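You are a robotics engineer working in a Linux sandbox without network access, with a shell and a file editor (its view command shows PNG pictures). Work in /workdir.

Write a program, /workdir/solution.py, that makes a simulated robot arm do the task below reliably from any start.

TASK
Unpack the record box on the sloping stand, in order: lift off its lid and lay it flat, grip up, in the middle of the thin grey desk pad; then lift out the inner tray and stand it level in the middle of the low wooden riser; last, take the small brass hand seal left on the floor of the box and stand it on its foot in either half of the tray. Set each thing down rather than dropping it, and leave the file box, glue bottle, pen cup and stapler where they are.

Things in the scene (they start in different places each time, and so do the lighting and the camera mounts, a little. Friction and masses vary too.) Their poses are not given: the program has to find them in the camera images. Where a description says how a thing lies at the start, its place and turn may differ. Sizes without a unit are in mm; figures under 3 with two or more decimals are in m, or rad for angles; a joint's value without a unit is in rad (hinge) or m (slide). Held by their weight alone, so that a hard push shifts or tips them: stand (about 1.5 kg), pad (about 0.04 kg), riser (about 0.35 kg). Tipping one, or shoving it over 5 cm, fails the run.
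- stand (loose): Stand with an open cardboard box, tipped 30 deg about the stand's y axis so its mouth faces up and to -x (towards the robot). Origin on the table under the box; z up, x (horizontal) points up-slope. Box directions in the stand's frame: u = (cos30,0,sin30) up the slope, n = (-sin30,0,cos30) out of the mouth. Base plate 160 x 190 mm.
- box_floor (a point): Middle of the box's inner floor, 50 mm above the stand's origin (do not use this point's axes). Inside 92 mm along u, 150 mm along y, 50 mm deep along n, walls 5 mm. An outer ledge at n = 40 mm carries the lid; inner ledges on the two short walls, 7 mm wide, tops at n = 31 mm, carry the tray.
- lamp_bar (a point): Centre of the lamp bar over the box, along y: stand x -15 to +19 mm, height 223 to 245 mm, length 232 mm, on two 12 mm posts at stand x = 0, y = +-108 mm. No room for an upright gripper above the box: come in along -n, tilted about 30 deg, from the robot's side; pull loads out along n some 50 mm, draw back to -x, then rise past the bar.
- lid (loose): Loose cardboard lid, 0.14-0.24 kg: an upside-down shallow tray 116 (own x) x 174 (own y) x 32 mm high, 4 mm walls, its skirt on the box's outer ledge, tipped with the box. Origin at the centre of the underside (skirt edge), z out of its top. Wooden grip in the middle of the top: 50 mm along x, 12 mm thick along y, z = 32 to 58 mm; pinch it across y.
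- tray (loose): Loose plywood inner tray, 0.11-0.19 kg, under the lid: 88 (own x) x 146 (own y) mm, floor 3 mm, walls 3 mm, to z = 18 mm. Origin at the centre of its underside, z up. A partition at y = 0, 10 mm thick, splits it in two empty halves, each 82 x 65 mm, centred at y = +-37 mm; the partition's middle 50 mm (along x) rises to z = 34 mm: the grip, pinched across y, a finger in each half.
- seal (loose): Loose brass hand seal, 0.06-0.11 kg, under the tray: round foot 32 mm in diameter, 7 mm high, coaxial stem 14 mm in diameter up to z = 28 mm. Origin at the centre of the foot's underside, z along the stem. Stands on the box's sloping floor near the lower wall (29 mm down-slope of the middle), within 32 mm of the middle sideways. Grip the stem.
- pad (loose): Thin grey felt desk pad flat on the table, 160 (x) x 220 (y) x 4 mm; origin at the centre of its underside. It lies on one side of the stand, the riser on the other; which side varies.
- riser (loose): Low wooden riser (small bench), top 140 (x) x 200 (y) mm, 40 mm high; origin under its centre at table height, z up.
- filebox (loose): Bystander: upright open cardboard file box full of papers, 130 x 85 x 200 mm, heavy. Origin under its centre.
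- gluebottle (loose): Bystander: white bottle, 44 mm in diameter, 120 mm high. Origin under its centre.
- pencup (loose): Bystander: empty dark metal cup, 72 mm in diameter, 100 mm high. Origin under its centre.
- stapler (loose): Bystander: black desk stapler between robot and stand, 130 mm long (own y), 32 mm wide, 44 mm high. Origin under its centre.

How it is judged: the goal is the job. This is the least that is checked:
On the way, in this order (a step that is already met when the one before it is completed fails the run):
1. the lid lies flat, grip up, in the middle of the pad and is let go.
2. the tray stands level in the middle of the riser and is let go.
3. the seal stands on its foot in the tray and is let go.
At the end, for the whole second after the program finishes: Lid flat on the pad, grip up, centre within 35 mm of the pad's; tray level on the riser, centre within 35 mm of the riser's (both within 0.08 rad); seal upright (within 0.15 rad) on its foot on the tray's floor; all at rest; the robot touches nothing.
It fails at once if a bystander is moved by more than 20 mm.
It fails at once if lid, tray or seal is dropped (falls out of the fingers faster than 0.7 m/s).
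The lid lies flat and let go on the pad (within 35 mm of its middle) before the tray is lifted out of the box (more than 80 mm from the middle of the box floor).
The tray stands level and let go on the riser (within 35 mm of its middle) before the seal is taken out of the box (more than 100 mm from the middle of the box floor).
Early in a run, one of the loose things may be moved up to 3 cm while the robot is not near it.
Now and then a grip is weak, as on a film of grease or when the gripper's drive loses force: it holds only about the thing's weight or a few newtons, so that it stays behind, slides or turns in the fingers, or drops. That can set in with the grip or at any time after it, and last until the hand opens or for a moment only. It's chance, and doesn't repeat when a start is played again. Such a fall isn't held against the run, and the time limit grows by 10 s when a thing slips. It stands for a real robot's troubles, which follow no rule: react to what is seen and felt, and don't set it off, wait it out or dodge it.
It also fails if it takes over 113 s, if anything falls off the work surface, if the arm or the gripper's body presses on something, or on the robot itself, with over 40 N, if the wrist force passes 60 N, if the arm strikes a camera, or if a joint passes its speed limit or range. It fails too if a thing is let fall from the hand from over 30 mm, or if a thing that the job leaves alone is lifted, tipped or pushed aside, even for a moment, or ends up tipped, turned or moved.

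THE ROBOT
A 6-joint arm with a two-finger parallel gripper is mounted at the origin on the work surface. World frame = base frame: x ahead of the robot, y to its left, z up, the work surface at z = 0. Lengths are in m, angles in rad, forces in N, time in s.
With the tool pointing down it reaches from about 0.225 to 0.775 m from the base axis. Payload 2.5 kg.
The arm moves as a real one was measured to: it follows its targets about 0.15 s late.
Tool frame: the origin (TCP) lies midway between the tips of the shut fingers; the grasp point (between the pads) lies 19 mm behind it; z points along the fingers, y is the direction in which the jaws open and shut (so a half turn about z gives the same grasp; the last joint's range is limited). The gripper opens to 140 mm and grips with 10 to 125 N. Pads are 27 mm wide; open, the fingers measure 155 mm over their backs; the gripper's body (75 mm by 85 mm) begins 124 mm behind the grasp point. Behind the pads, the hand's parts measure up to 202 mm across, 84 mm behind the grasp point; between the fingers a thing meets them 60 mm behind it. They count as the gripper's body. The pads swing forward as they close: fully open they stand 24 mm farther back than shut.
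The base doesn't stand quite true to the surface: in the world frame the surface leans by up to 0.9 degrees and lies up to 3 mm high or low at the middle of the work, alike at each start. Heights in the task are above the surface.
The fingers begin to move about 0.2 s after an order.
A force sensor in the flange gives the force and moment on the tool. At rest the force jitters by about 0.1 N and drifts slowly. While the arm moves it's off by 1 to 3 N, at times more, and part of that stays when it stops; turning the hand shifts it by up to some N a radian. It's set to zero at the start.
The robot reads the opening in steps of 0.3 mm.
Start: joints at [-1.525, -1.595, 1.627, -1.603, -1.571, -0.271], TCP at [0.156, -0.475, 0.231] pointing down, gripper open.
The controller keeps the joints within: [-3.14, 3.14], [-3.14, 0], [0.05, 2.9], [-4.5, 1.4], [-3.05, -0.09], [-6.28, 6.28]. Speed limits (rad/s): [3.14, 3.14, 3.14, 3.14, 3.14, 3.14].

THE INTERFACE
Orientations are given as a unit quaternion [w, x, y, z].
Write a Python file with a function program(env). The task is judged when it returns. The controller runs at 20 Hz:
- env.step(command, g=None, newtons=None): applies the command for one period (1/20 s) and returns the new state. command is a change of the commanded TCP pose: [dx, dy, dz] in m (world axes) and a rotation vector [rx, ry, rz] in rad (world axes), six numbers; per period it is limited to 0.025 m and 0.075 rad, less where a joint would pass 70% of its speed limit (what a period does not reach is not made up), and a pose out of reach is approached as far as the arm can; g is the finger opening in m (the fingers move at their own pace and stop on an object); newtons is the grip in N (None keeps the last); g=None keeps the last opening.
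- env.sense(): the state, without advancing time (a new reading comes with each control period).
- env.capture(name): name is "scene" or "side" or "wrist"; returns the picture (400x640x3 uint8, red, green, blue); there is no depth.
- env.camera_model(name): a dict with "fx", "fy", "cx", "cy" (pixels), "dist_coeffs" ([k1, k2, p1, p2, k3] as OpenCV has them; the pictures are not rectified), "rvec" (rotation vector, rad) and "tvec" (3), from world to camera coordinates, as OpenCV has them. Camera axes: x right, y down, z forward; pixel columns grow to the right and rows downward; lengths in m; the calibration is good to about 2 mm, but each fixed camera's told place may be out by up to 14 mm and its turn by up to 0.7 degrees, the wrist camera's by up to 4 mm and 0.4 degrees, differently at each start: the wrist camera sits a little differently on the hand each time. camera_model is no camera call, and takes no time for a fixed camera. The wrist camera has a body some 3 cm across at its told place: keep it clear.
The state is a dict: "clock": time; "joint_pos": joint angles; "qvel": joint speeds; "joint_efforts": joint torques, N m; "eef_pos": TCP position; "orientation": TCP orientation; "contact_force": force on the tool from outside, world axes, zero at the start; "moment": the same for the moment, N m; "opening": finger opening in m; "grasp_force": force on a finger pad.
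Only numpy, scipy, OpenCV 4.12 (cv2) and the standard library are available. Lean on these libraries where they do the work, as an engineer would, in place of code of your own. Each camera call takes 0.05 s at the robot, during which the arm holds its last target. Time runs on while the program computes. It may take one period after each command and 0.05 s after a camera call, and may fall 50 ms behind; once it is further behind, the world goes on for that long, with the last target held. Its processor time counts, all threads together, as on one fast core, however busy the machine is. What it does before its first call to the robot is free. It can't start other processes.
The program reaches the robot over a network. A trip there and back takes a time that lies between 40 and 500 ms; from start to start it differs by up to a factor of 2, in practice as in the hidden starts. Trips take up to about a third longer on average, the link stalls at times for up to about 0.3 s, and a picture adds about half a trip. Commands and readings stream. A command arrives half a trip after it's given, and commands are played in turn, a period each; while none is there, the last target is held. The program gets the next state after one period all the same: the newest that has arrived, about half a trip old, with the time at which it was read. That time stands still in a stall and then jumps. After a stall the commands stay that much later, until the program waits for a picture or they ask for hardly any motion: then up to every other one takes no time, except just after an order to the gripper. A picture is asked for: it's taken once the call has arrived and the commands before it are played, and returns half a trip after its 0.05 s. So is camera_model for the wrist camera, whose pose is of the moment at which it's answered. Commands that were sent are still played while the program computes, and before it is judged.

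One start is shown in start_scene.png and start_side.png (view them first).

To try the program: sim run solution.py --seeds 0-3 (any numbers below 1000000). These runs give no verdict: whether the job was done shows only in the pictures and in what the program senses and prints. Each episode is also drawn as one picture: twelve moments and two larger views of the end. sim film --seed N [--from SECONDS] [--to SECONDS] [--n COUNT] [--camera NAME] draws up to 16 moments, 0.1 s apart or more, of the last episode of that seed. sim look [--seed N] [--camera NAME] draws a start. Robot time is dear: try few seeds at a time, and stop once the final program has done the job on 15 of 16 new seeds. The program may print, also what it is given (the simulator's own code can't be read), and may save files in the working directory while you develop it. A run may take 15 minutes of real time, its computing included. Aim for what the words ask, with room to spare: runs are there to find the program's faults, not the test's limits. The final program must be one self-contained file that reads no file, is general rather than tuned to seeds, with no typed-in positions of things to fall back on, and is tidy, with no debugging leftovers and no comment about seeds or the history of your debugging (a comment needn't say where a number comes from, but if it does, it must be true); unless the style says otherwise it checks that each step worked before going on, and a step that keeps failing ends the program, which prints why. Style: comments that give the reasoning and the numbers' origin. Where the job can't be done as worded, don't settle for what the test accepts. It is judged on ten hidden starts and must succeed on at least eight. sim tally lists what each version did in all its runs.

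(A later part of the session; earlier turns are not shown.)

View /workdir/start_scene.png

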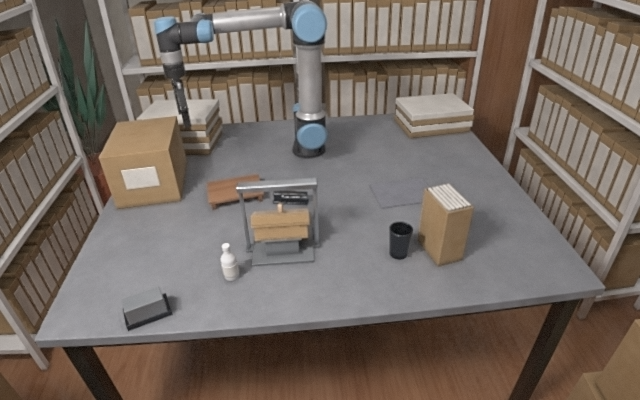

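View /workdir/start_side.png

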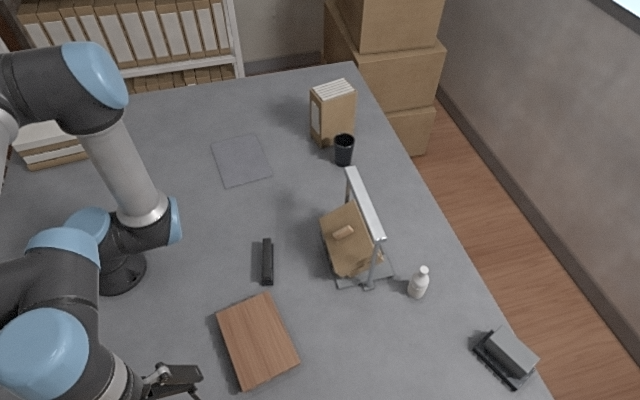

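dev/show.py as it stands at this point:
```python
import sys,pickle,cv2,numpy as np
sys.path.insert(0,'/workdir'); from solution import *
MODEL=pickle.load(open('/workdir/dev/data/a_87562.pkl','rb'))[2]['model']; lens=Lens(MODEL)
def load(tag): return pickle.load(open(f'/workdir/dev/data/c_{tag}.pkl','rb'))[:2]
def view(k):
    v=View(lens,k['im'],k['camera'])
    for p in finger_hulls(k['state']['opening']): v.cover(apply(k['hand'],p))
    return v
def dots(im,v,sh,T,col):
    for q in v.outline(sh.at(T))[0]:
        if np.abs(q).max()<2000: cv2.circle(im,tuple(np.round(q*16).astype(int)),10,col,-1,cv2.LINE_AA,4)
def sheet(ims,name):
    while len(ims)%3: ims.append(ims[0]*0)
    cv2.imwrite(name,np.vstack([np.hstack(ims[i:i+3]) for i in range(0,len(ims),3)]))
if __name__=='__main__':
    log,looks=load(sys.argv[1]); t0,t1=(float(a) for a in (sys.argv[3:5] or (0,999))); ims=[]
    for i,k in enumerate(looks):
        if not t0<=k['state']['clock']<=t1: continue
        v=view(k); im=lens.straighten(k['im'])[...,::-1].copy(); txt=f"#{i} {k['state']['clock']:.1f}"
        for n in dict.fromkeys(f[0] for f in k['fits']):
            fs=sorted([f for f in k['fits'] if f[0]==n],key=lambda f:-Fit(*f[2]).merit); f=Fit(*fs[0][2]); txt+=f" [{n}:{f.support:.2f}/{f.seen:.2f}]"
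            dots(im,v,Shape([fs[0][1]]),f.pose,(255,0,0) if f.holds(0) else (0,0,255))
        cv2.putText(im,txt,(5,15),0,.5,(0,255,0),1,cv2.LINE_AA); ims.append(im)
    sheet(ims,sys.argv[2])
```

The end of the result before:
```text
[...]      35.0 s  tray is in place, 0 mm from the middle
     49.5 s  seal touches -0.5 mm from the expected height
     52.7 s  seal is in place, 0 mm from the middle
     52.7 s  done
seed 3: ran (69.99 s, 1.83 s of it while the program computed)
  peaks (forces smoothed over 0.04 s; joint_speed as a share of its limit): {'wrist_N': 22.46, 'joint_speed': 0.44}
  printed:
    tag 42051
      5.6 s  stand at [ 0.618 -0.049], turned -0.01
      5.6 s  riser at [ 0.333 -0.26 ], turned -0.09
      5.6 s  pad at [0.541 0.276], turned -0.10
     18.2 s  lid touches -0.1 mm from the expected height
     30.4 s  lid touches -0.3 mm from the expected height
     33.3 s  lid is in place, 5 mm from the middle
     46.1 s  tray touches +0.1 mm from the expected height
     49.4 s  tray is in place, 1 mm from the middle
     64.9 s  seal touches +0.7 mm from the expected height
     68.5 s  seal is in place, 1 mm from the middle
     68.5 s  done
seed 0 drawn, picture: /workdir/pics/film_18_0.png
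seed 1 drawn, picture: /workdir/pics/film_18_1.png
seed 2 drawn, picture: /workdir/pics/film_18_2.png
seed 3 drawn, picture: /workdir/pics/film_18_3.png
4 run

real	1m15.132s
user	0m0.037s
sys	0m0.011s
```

```bash
cd /workdir; python3 dev/show.py 21635 m1.png 10 60; python3 dev/show.py 42051 m2.png 5 35;  python3 dev/show.py 81781 m3.png 20 60
```

View /workdir/m1.png

View /workdir/m2.png

View /workdir/m3.png

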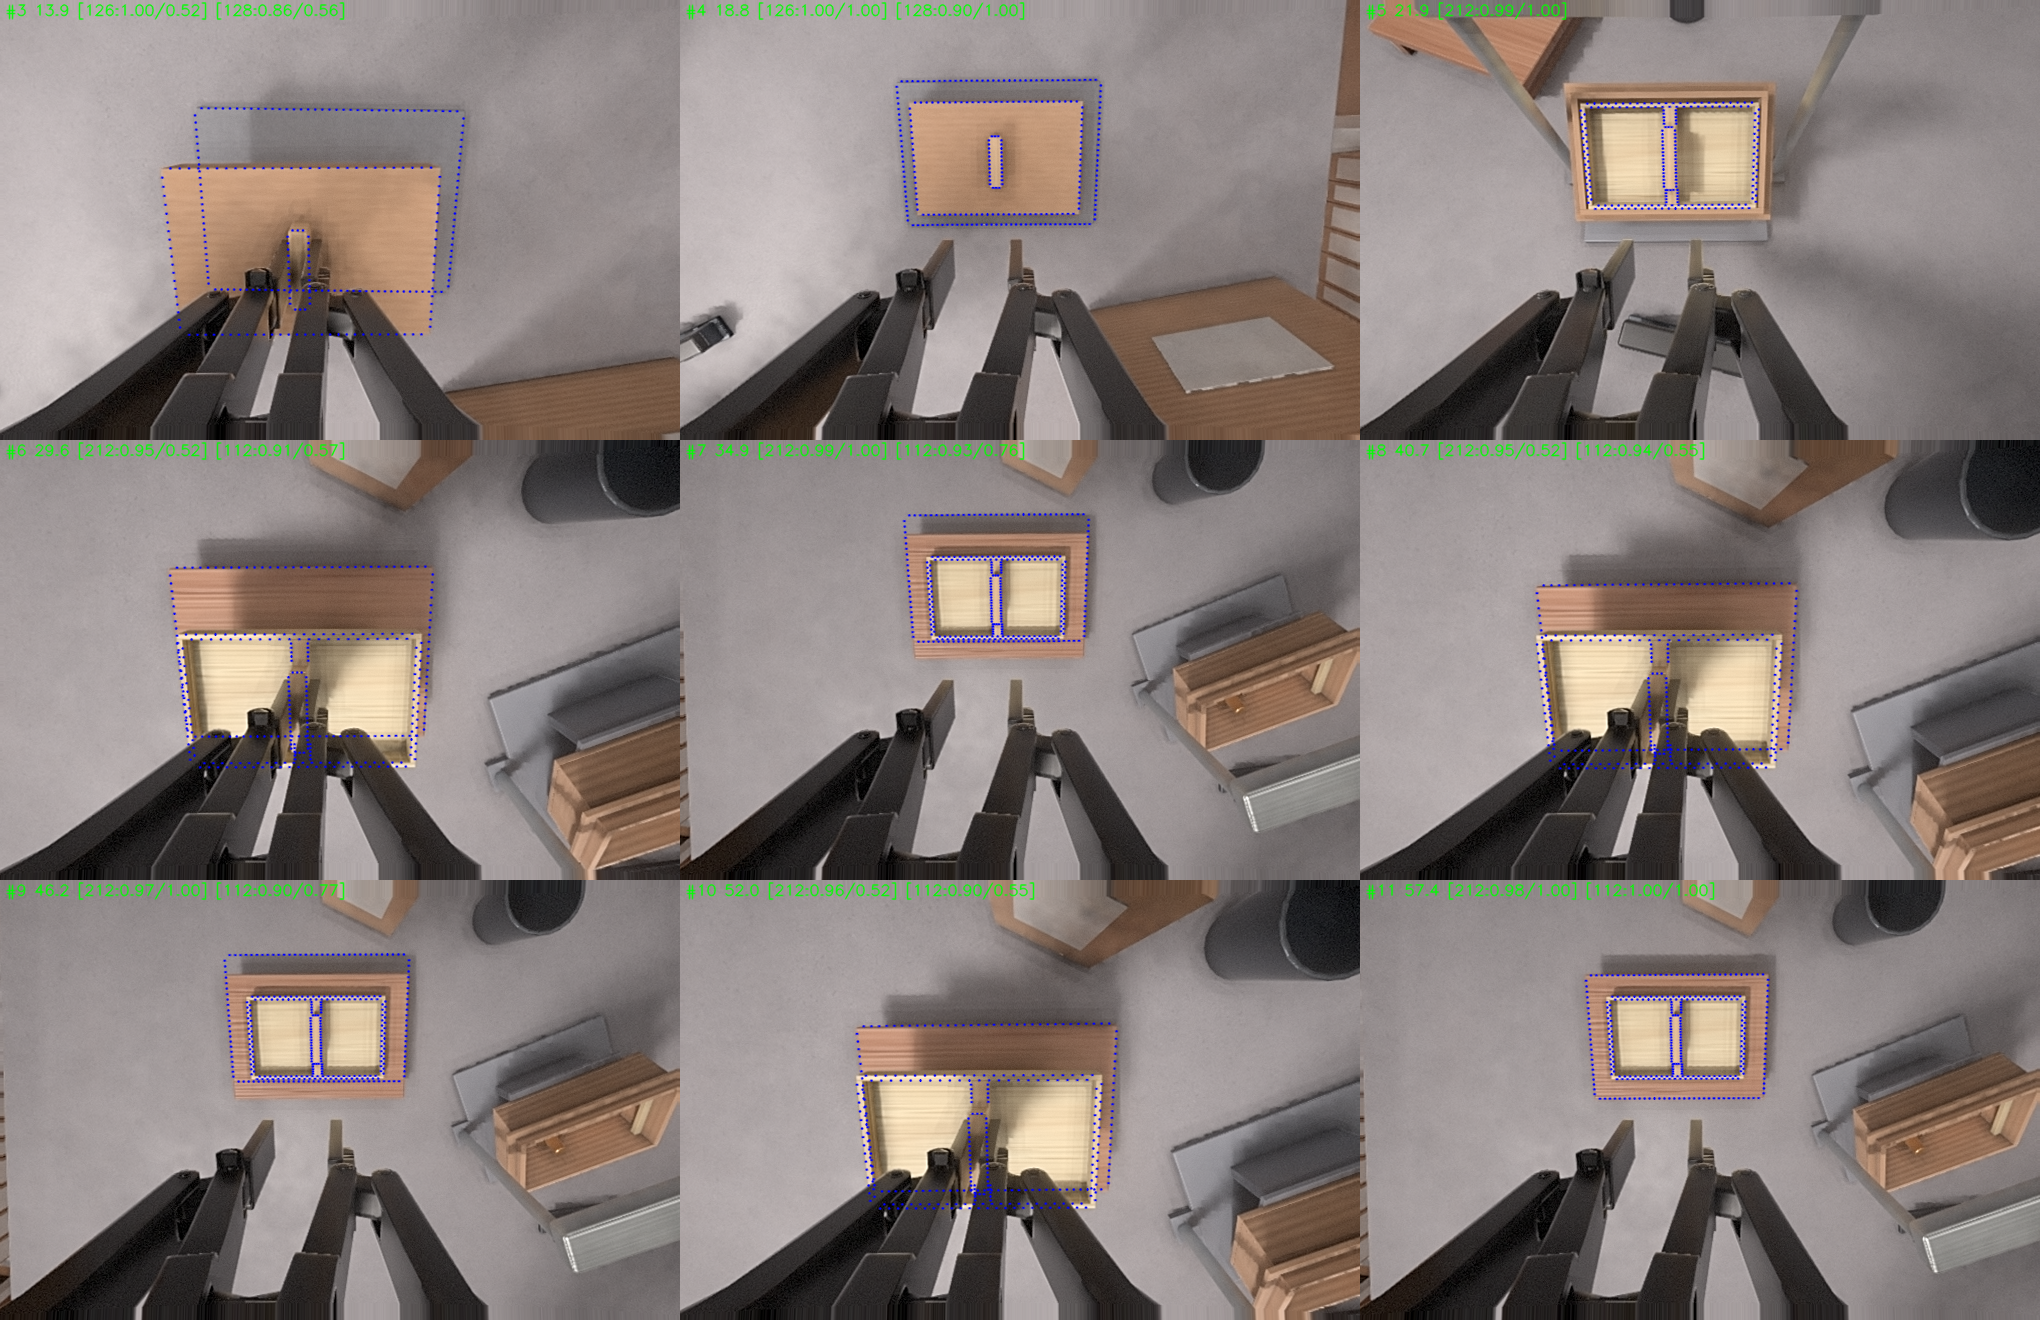

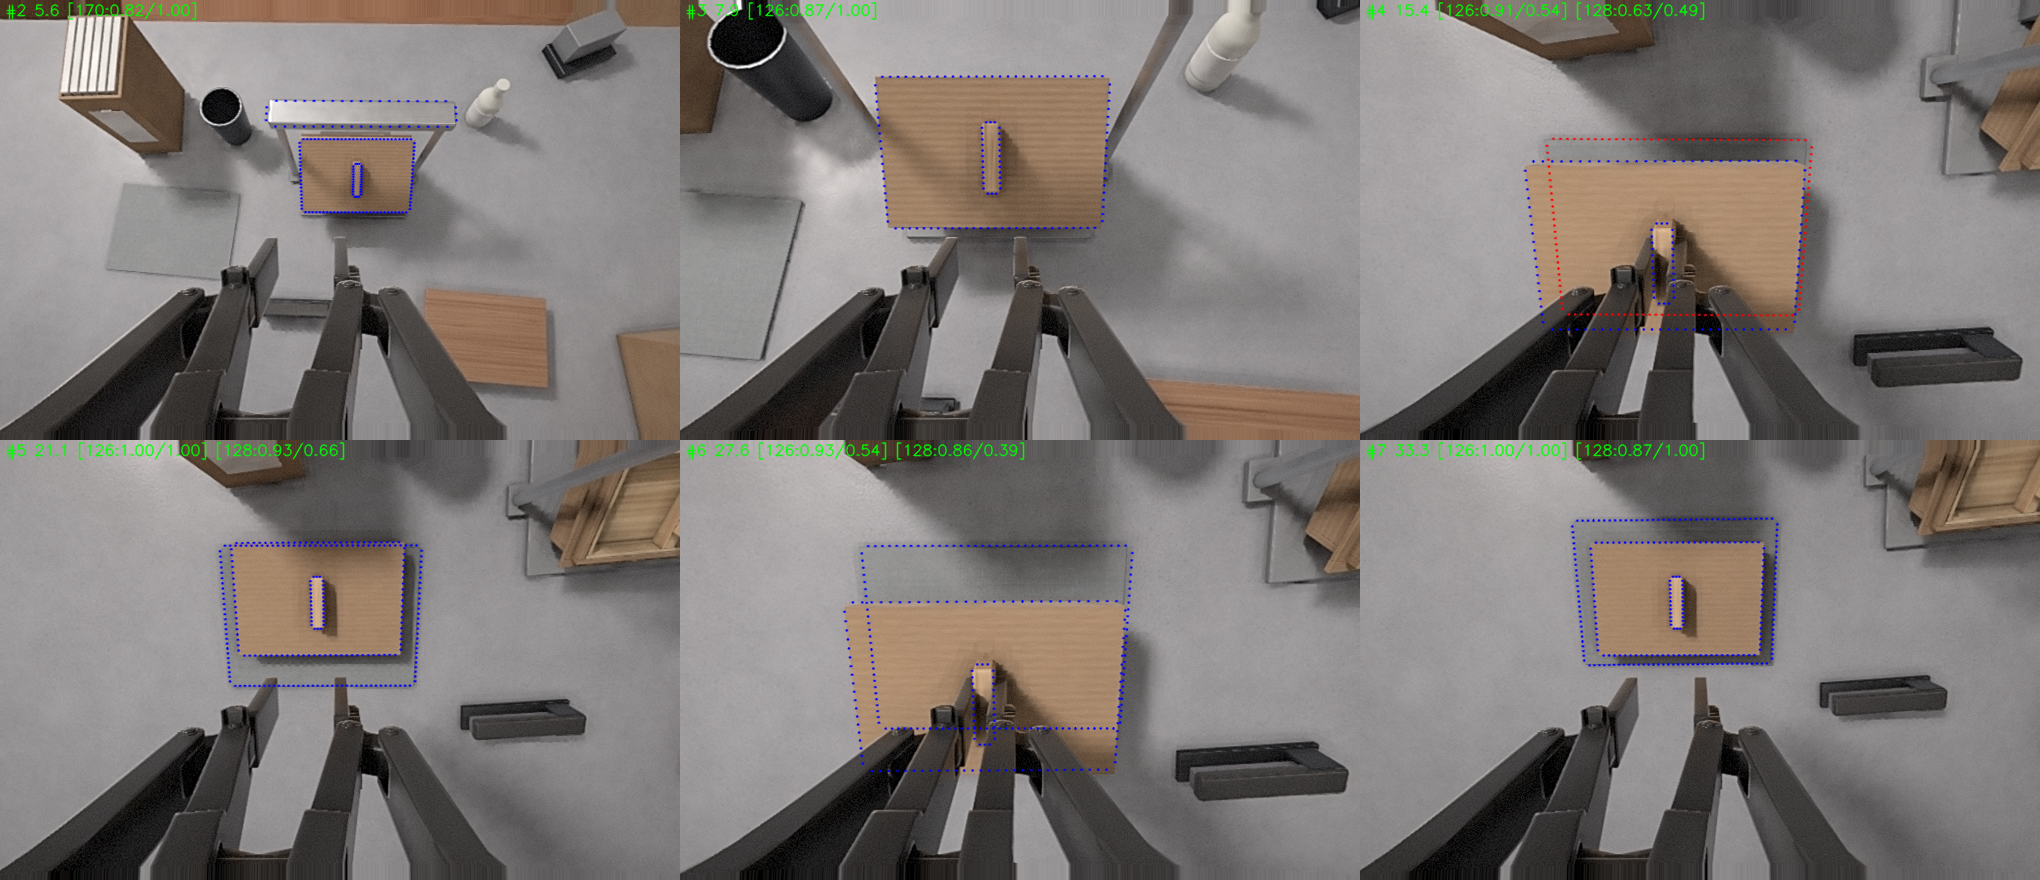

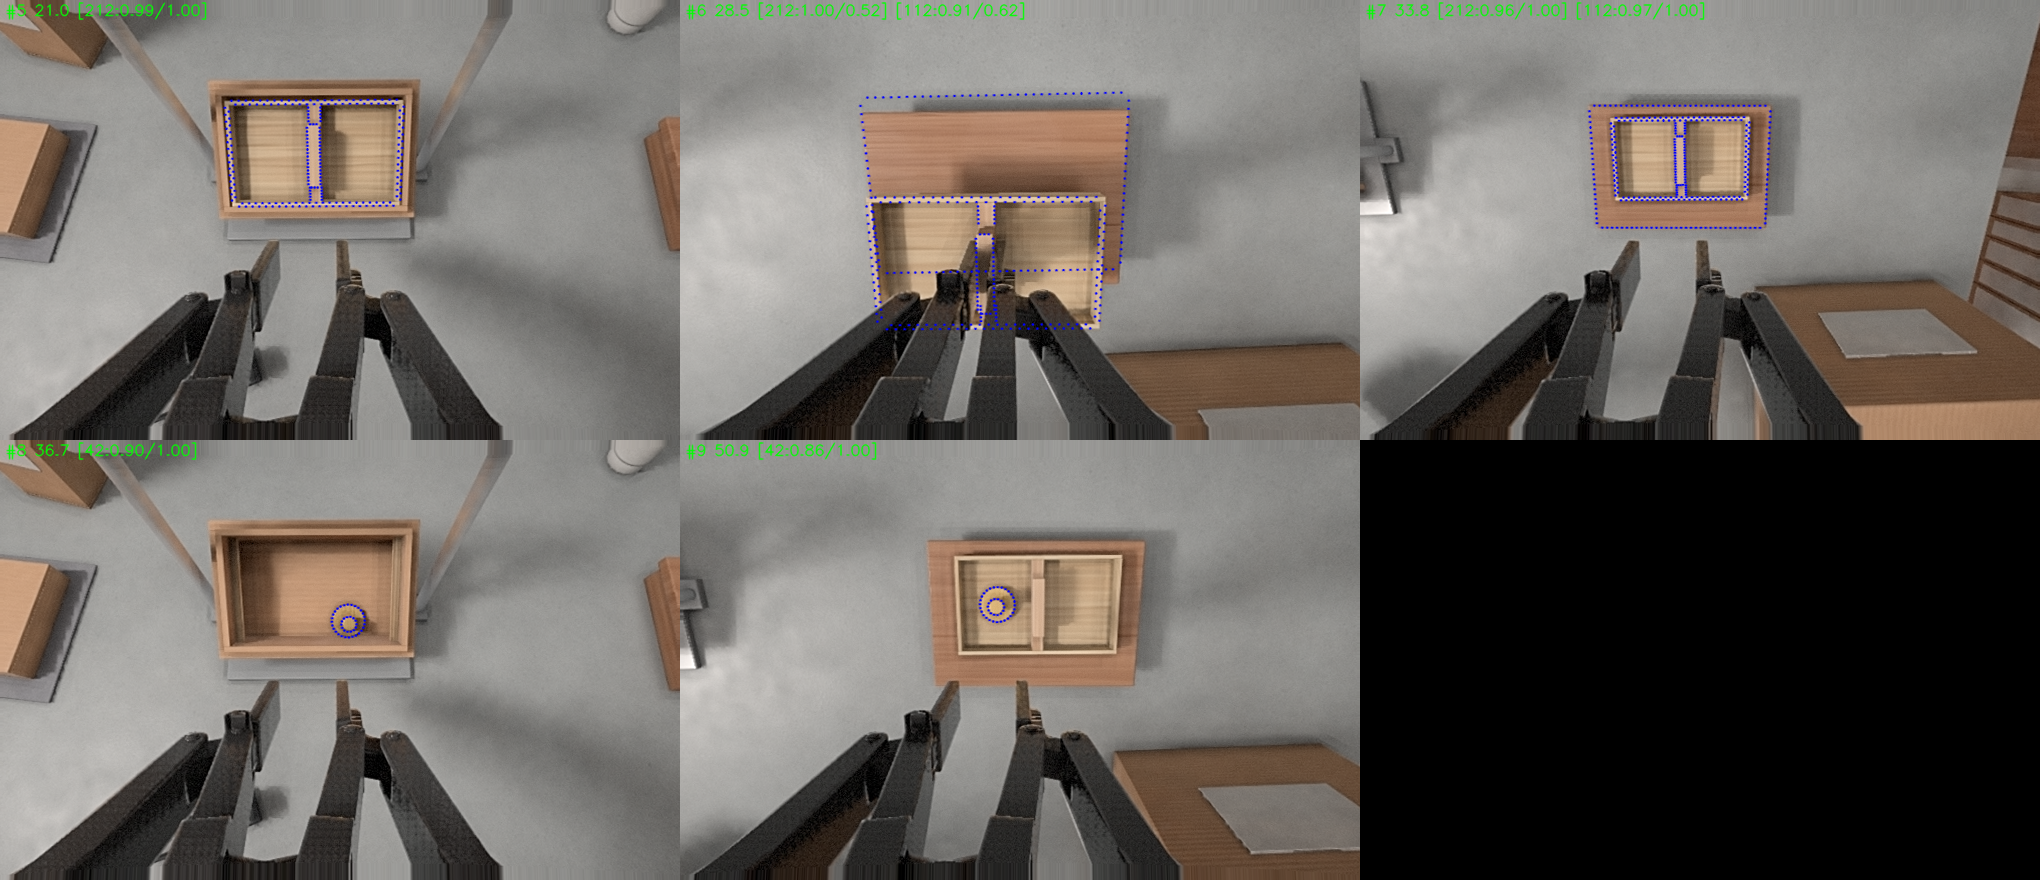

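```bash
cd /workdir; cat > dev/plot.py <<'E'
import sys,pickle,cv2,numpy as np
rows=[]
for tag in sys.argv[2:]:
    tag,_,rg=tag.partition(':'); log=pickle.load(open(f'/workdir/dev/data/c_{tag}.pkl','rb'))[0]
    t=np.array([s['clock'] for _,_,s in log]); t0,t1=map(float,rg.split('-')) if rg else (0,t[-1])
    im=np.full((330,1800,3),255,np.uint8); X=(t-t0)/(t1-t0)*1799
    for k in range(int(t0),int(t1)+1):
        if t1-t0<25 or k%5==0: x=int((k-t0)/(t1-t0)*1799); cv2.line(im,(x,0),(x,329),(225,225,225)); cv2.putText(im,str(k),(x+2,325),0,.4,(0,0,0))
    for y in range(10,330,50): cv2.line(im,(0,y),(1799,y),(225,225,225))
    def pl(v,col): cv2.polylines(im,[np.c_[X,310-np.array(v)].astype(np.int32)],False,col,1,cv2.LINE_AA)
    pl([s['opening']*5000 for _,_,s in log],(255,0,0)); pl([s['grasp_force']*5 for _,_,s in log],(0,0,255)); pl([s['contact_force'][2]*10+200 for _,_,s in log],(0,140,0)); pl([s['eef_pos'][2]*1000 for _,_,s in log],(130,130,130))
    cv2.putText(im,f'{tag} blue opening 10mm/div, red grasp 10N/div, green Fz 5N/div, grey z 50mm/div',(5,12),0,.45,(0,0,0)); rows.append(im)
cv2.imwrite(sys.argv[1],np.vstack(rows))
E
python3 dev/plot.py m1.png 81781 81781:36-50 21635 88645 42051
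```

View /workdir/m1.png

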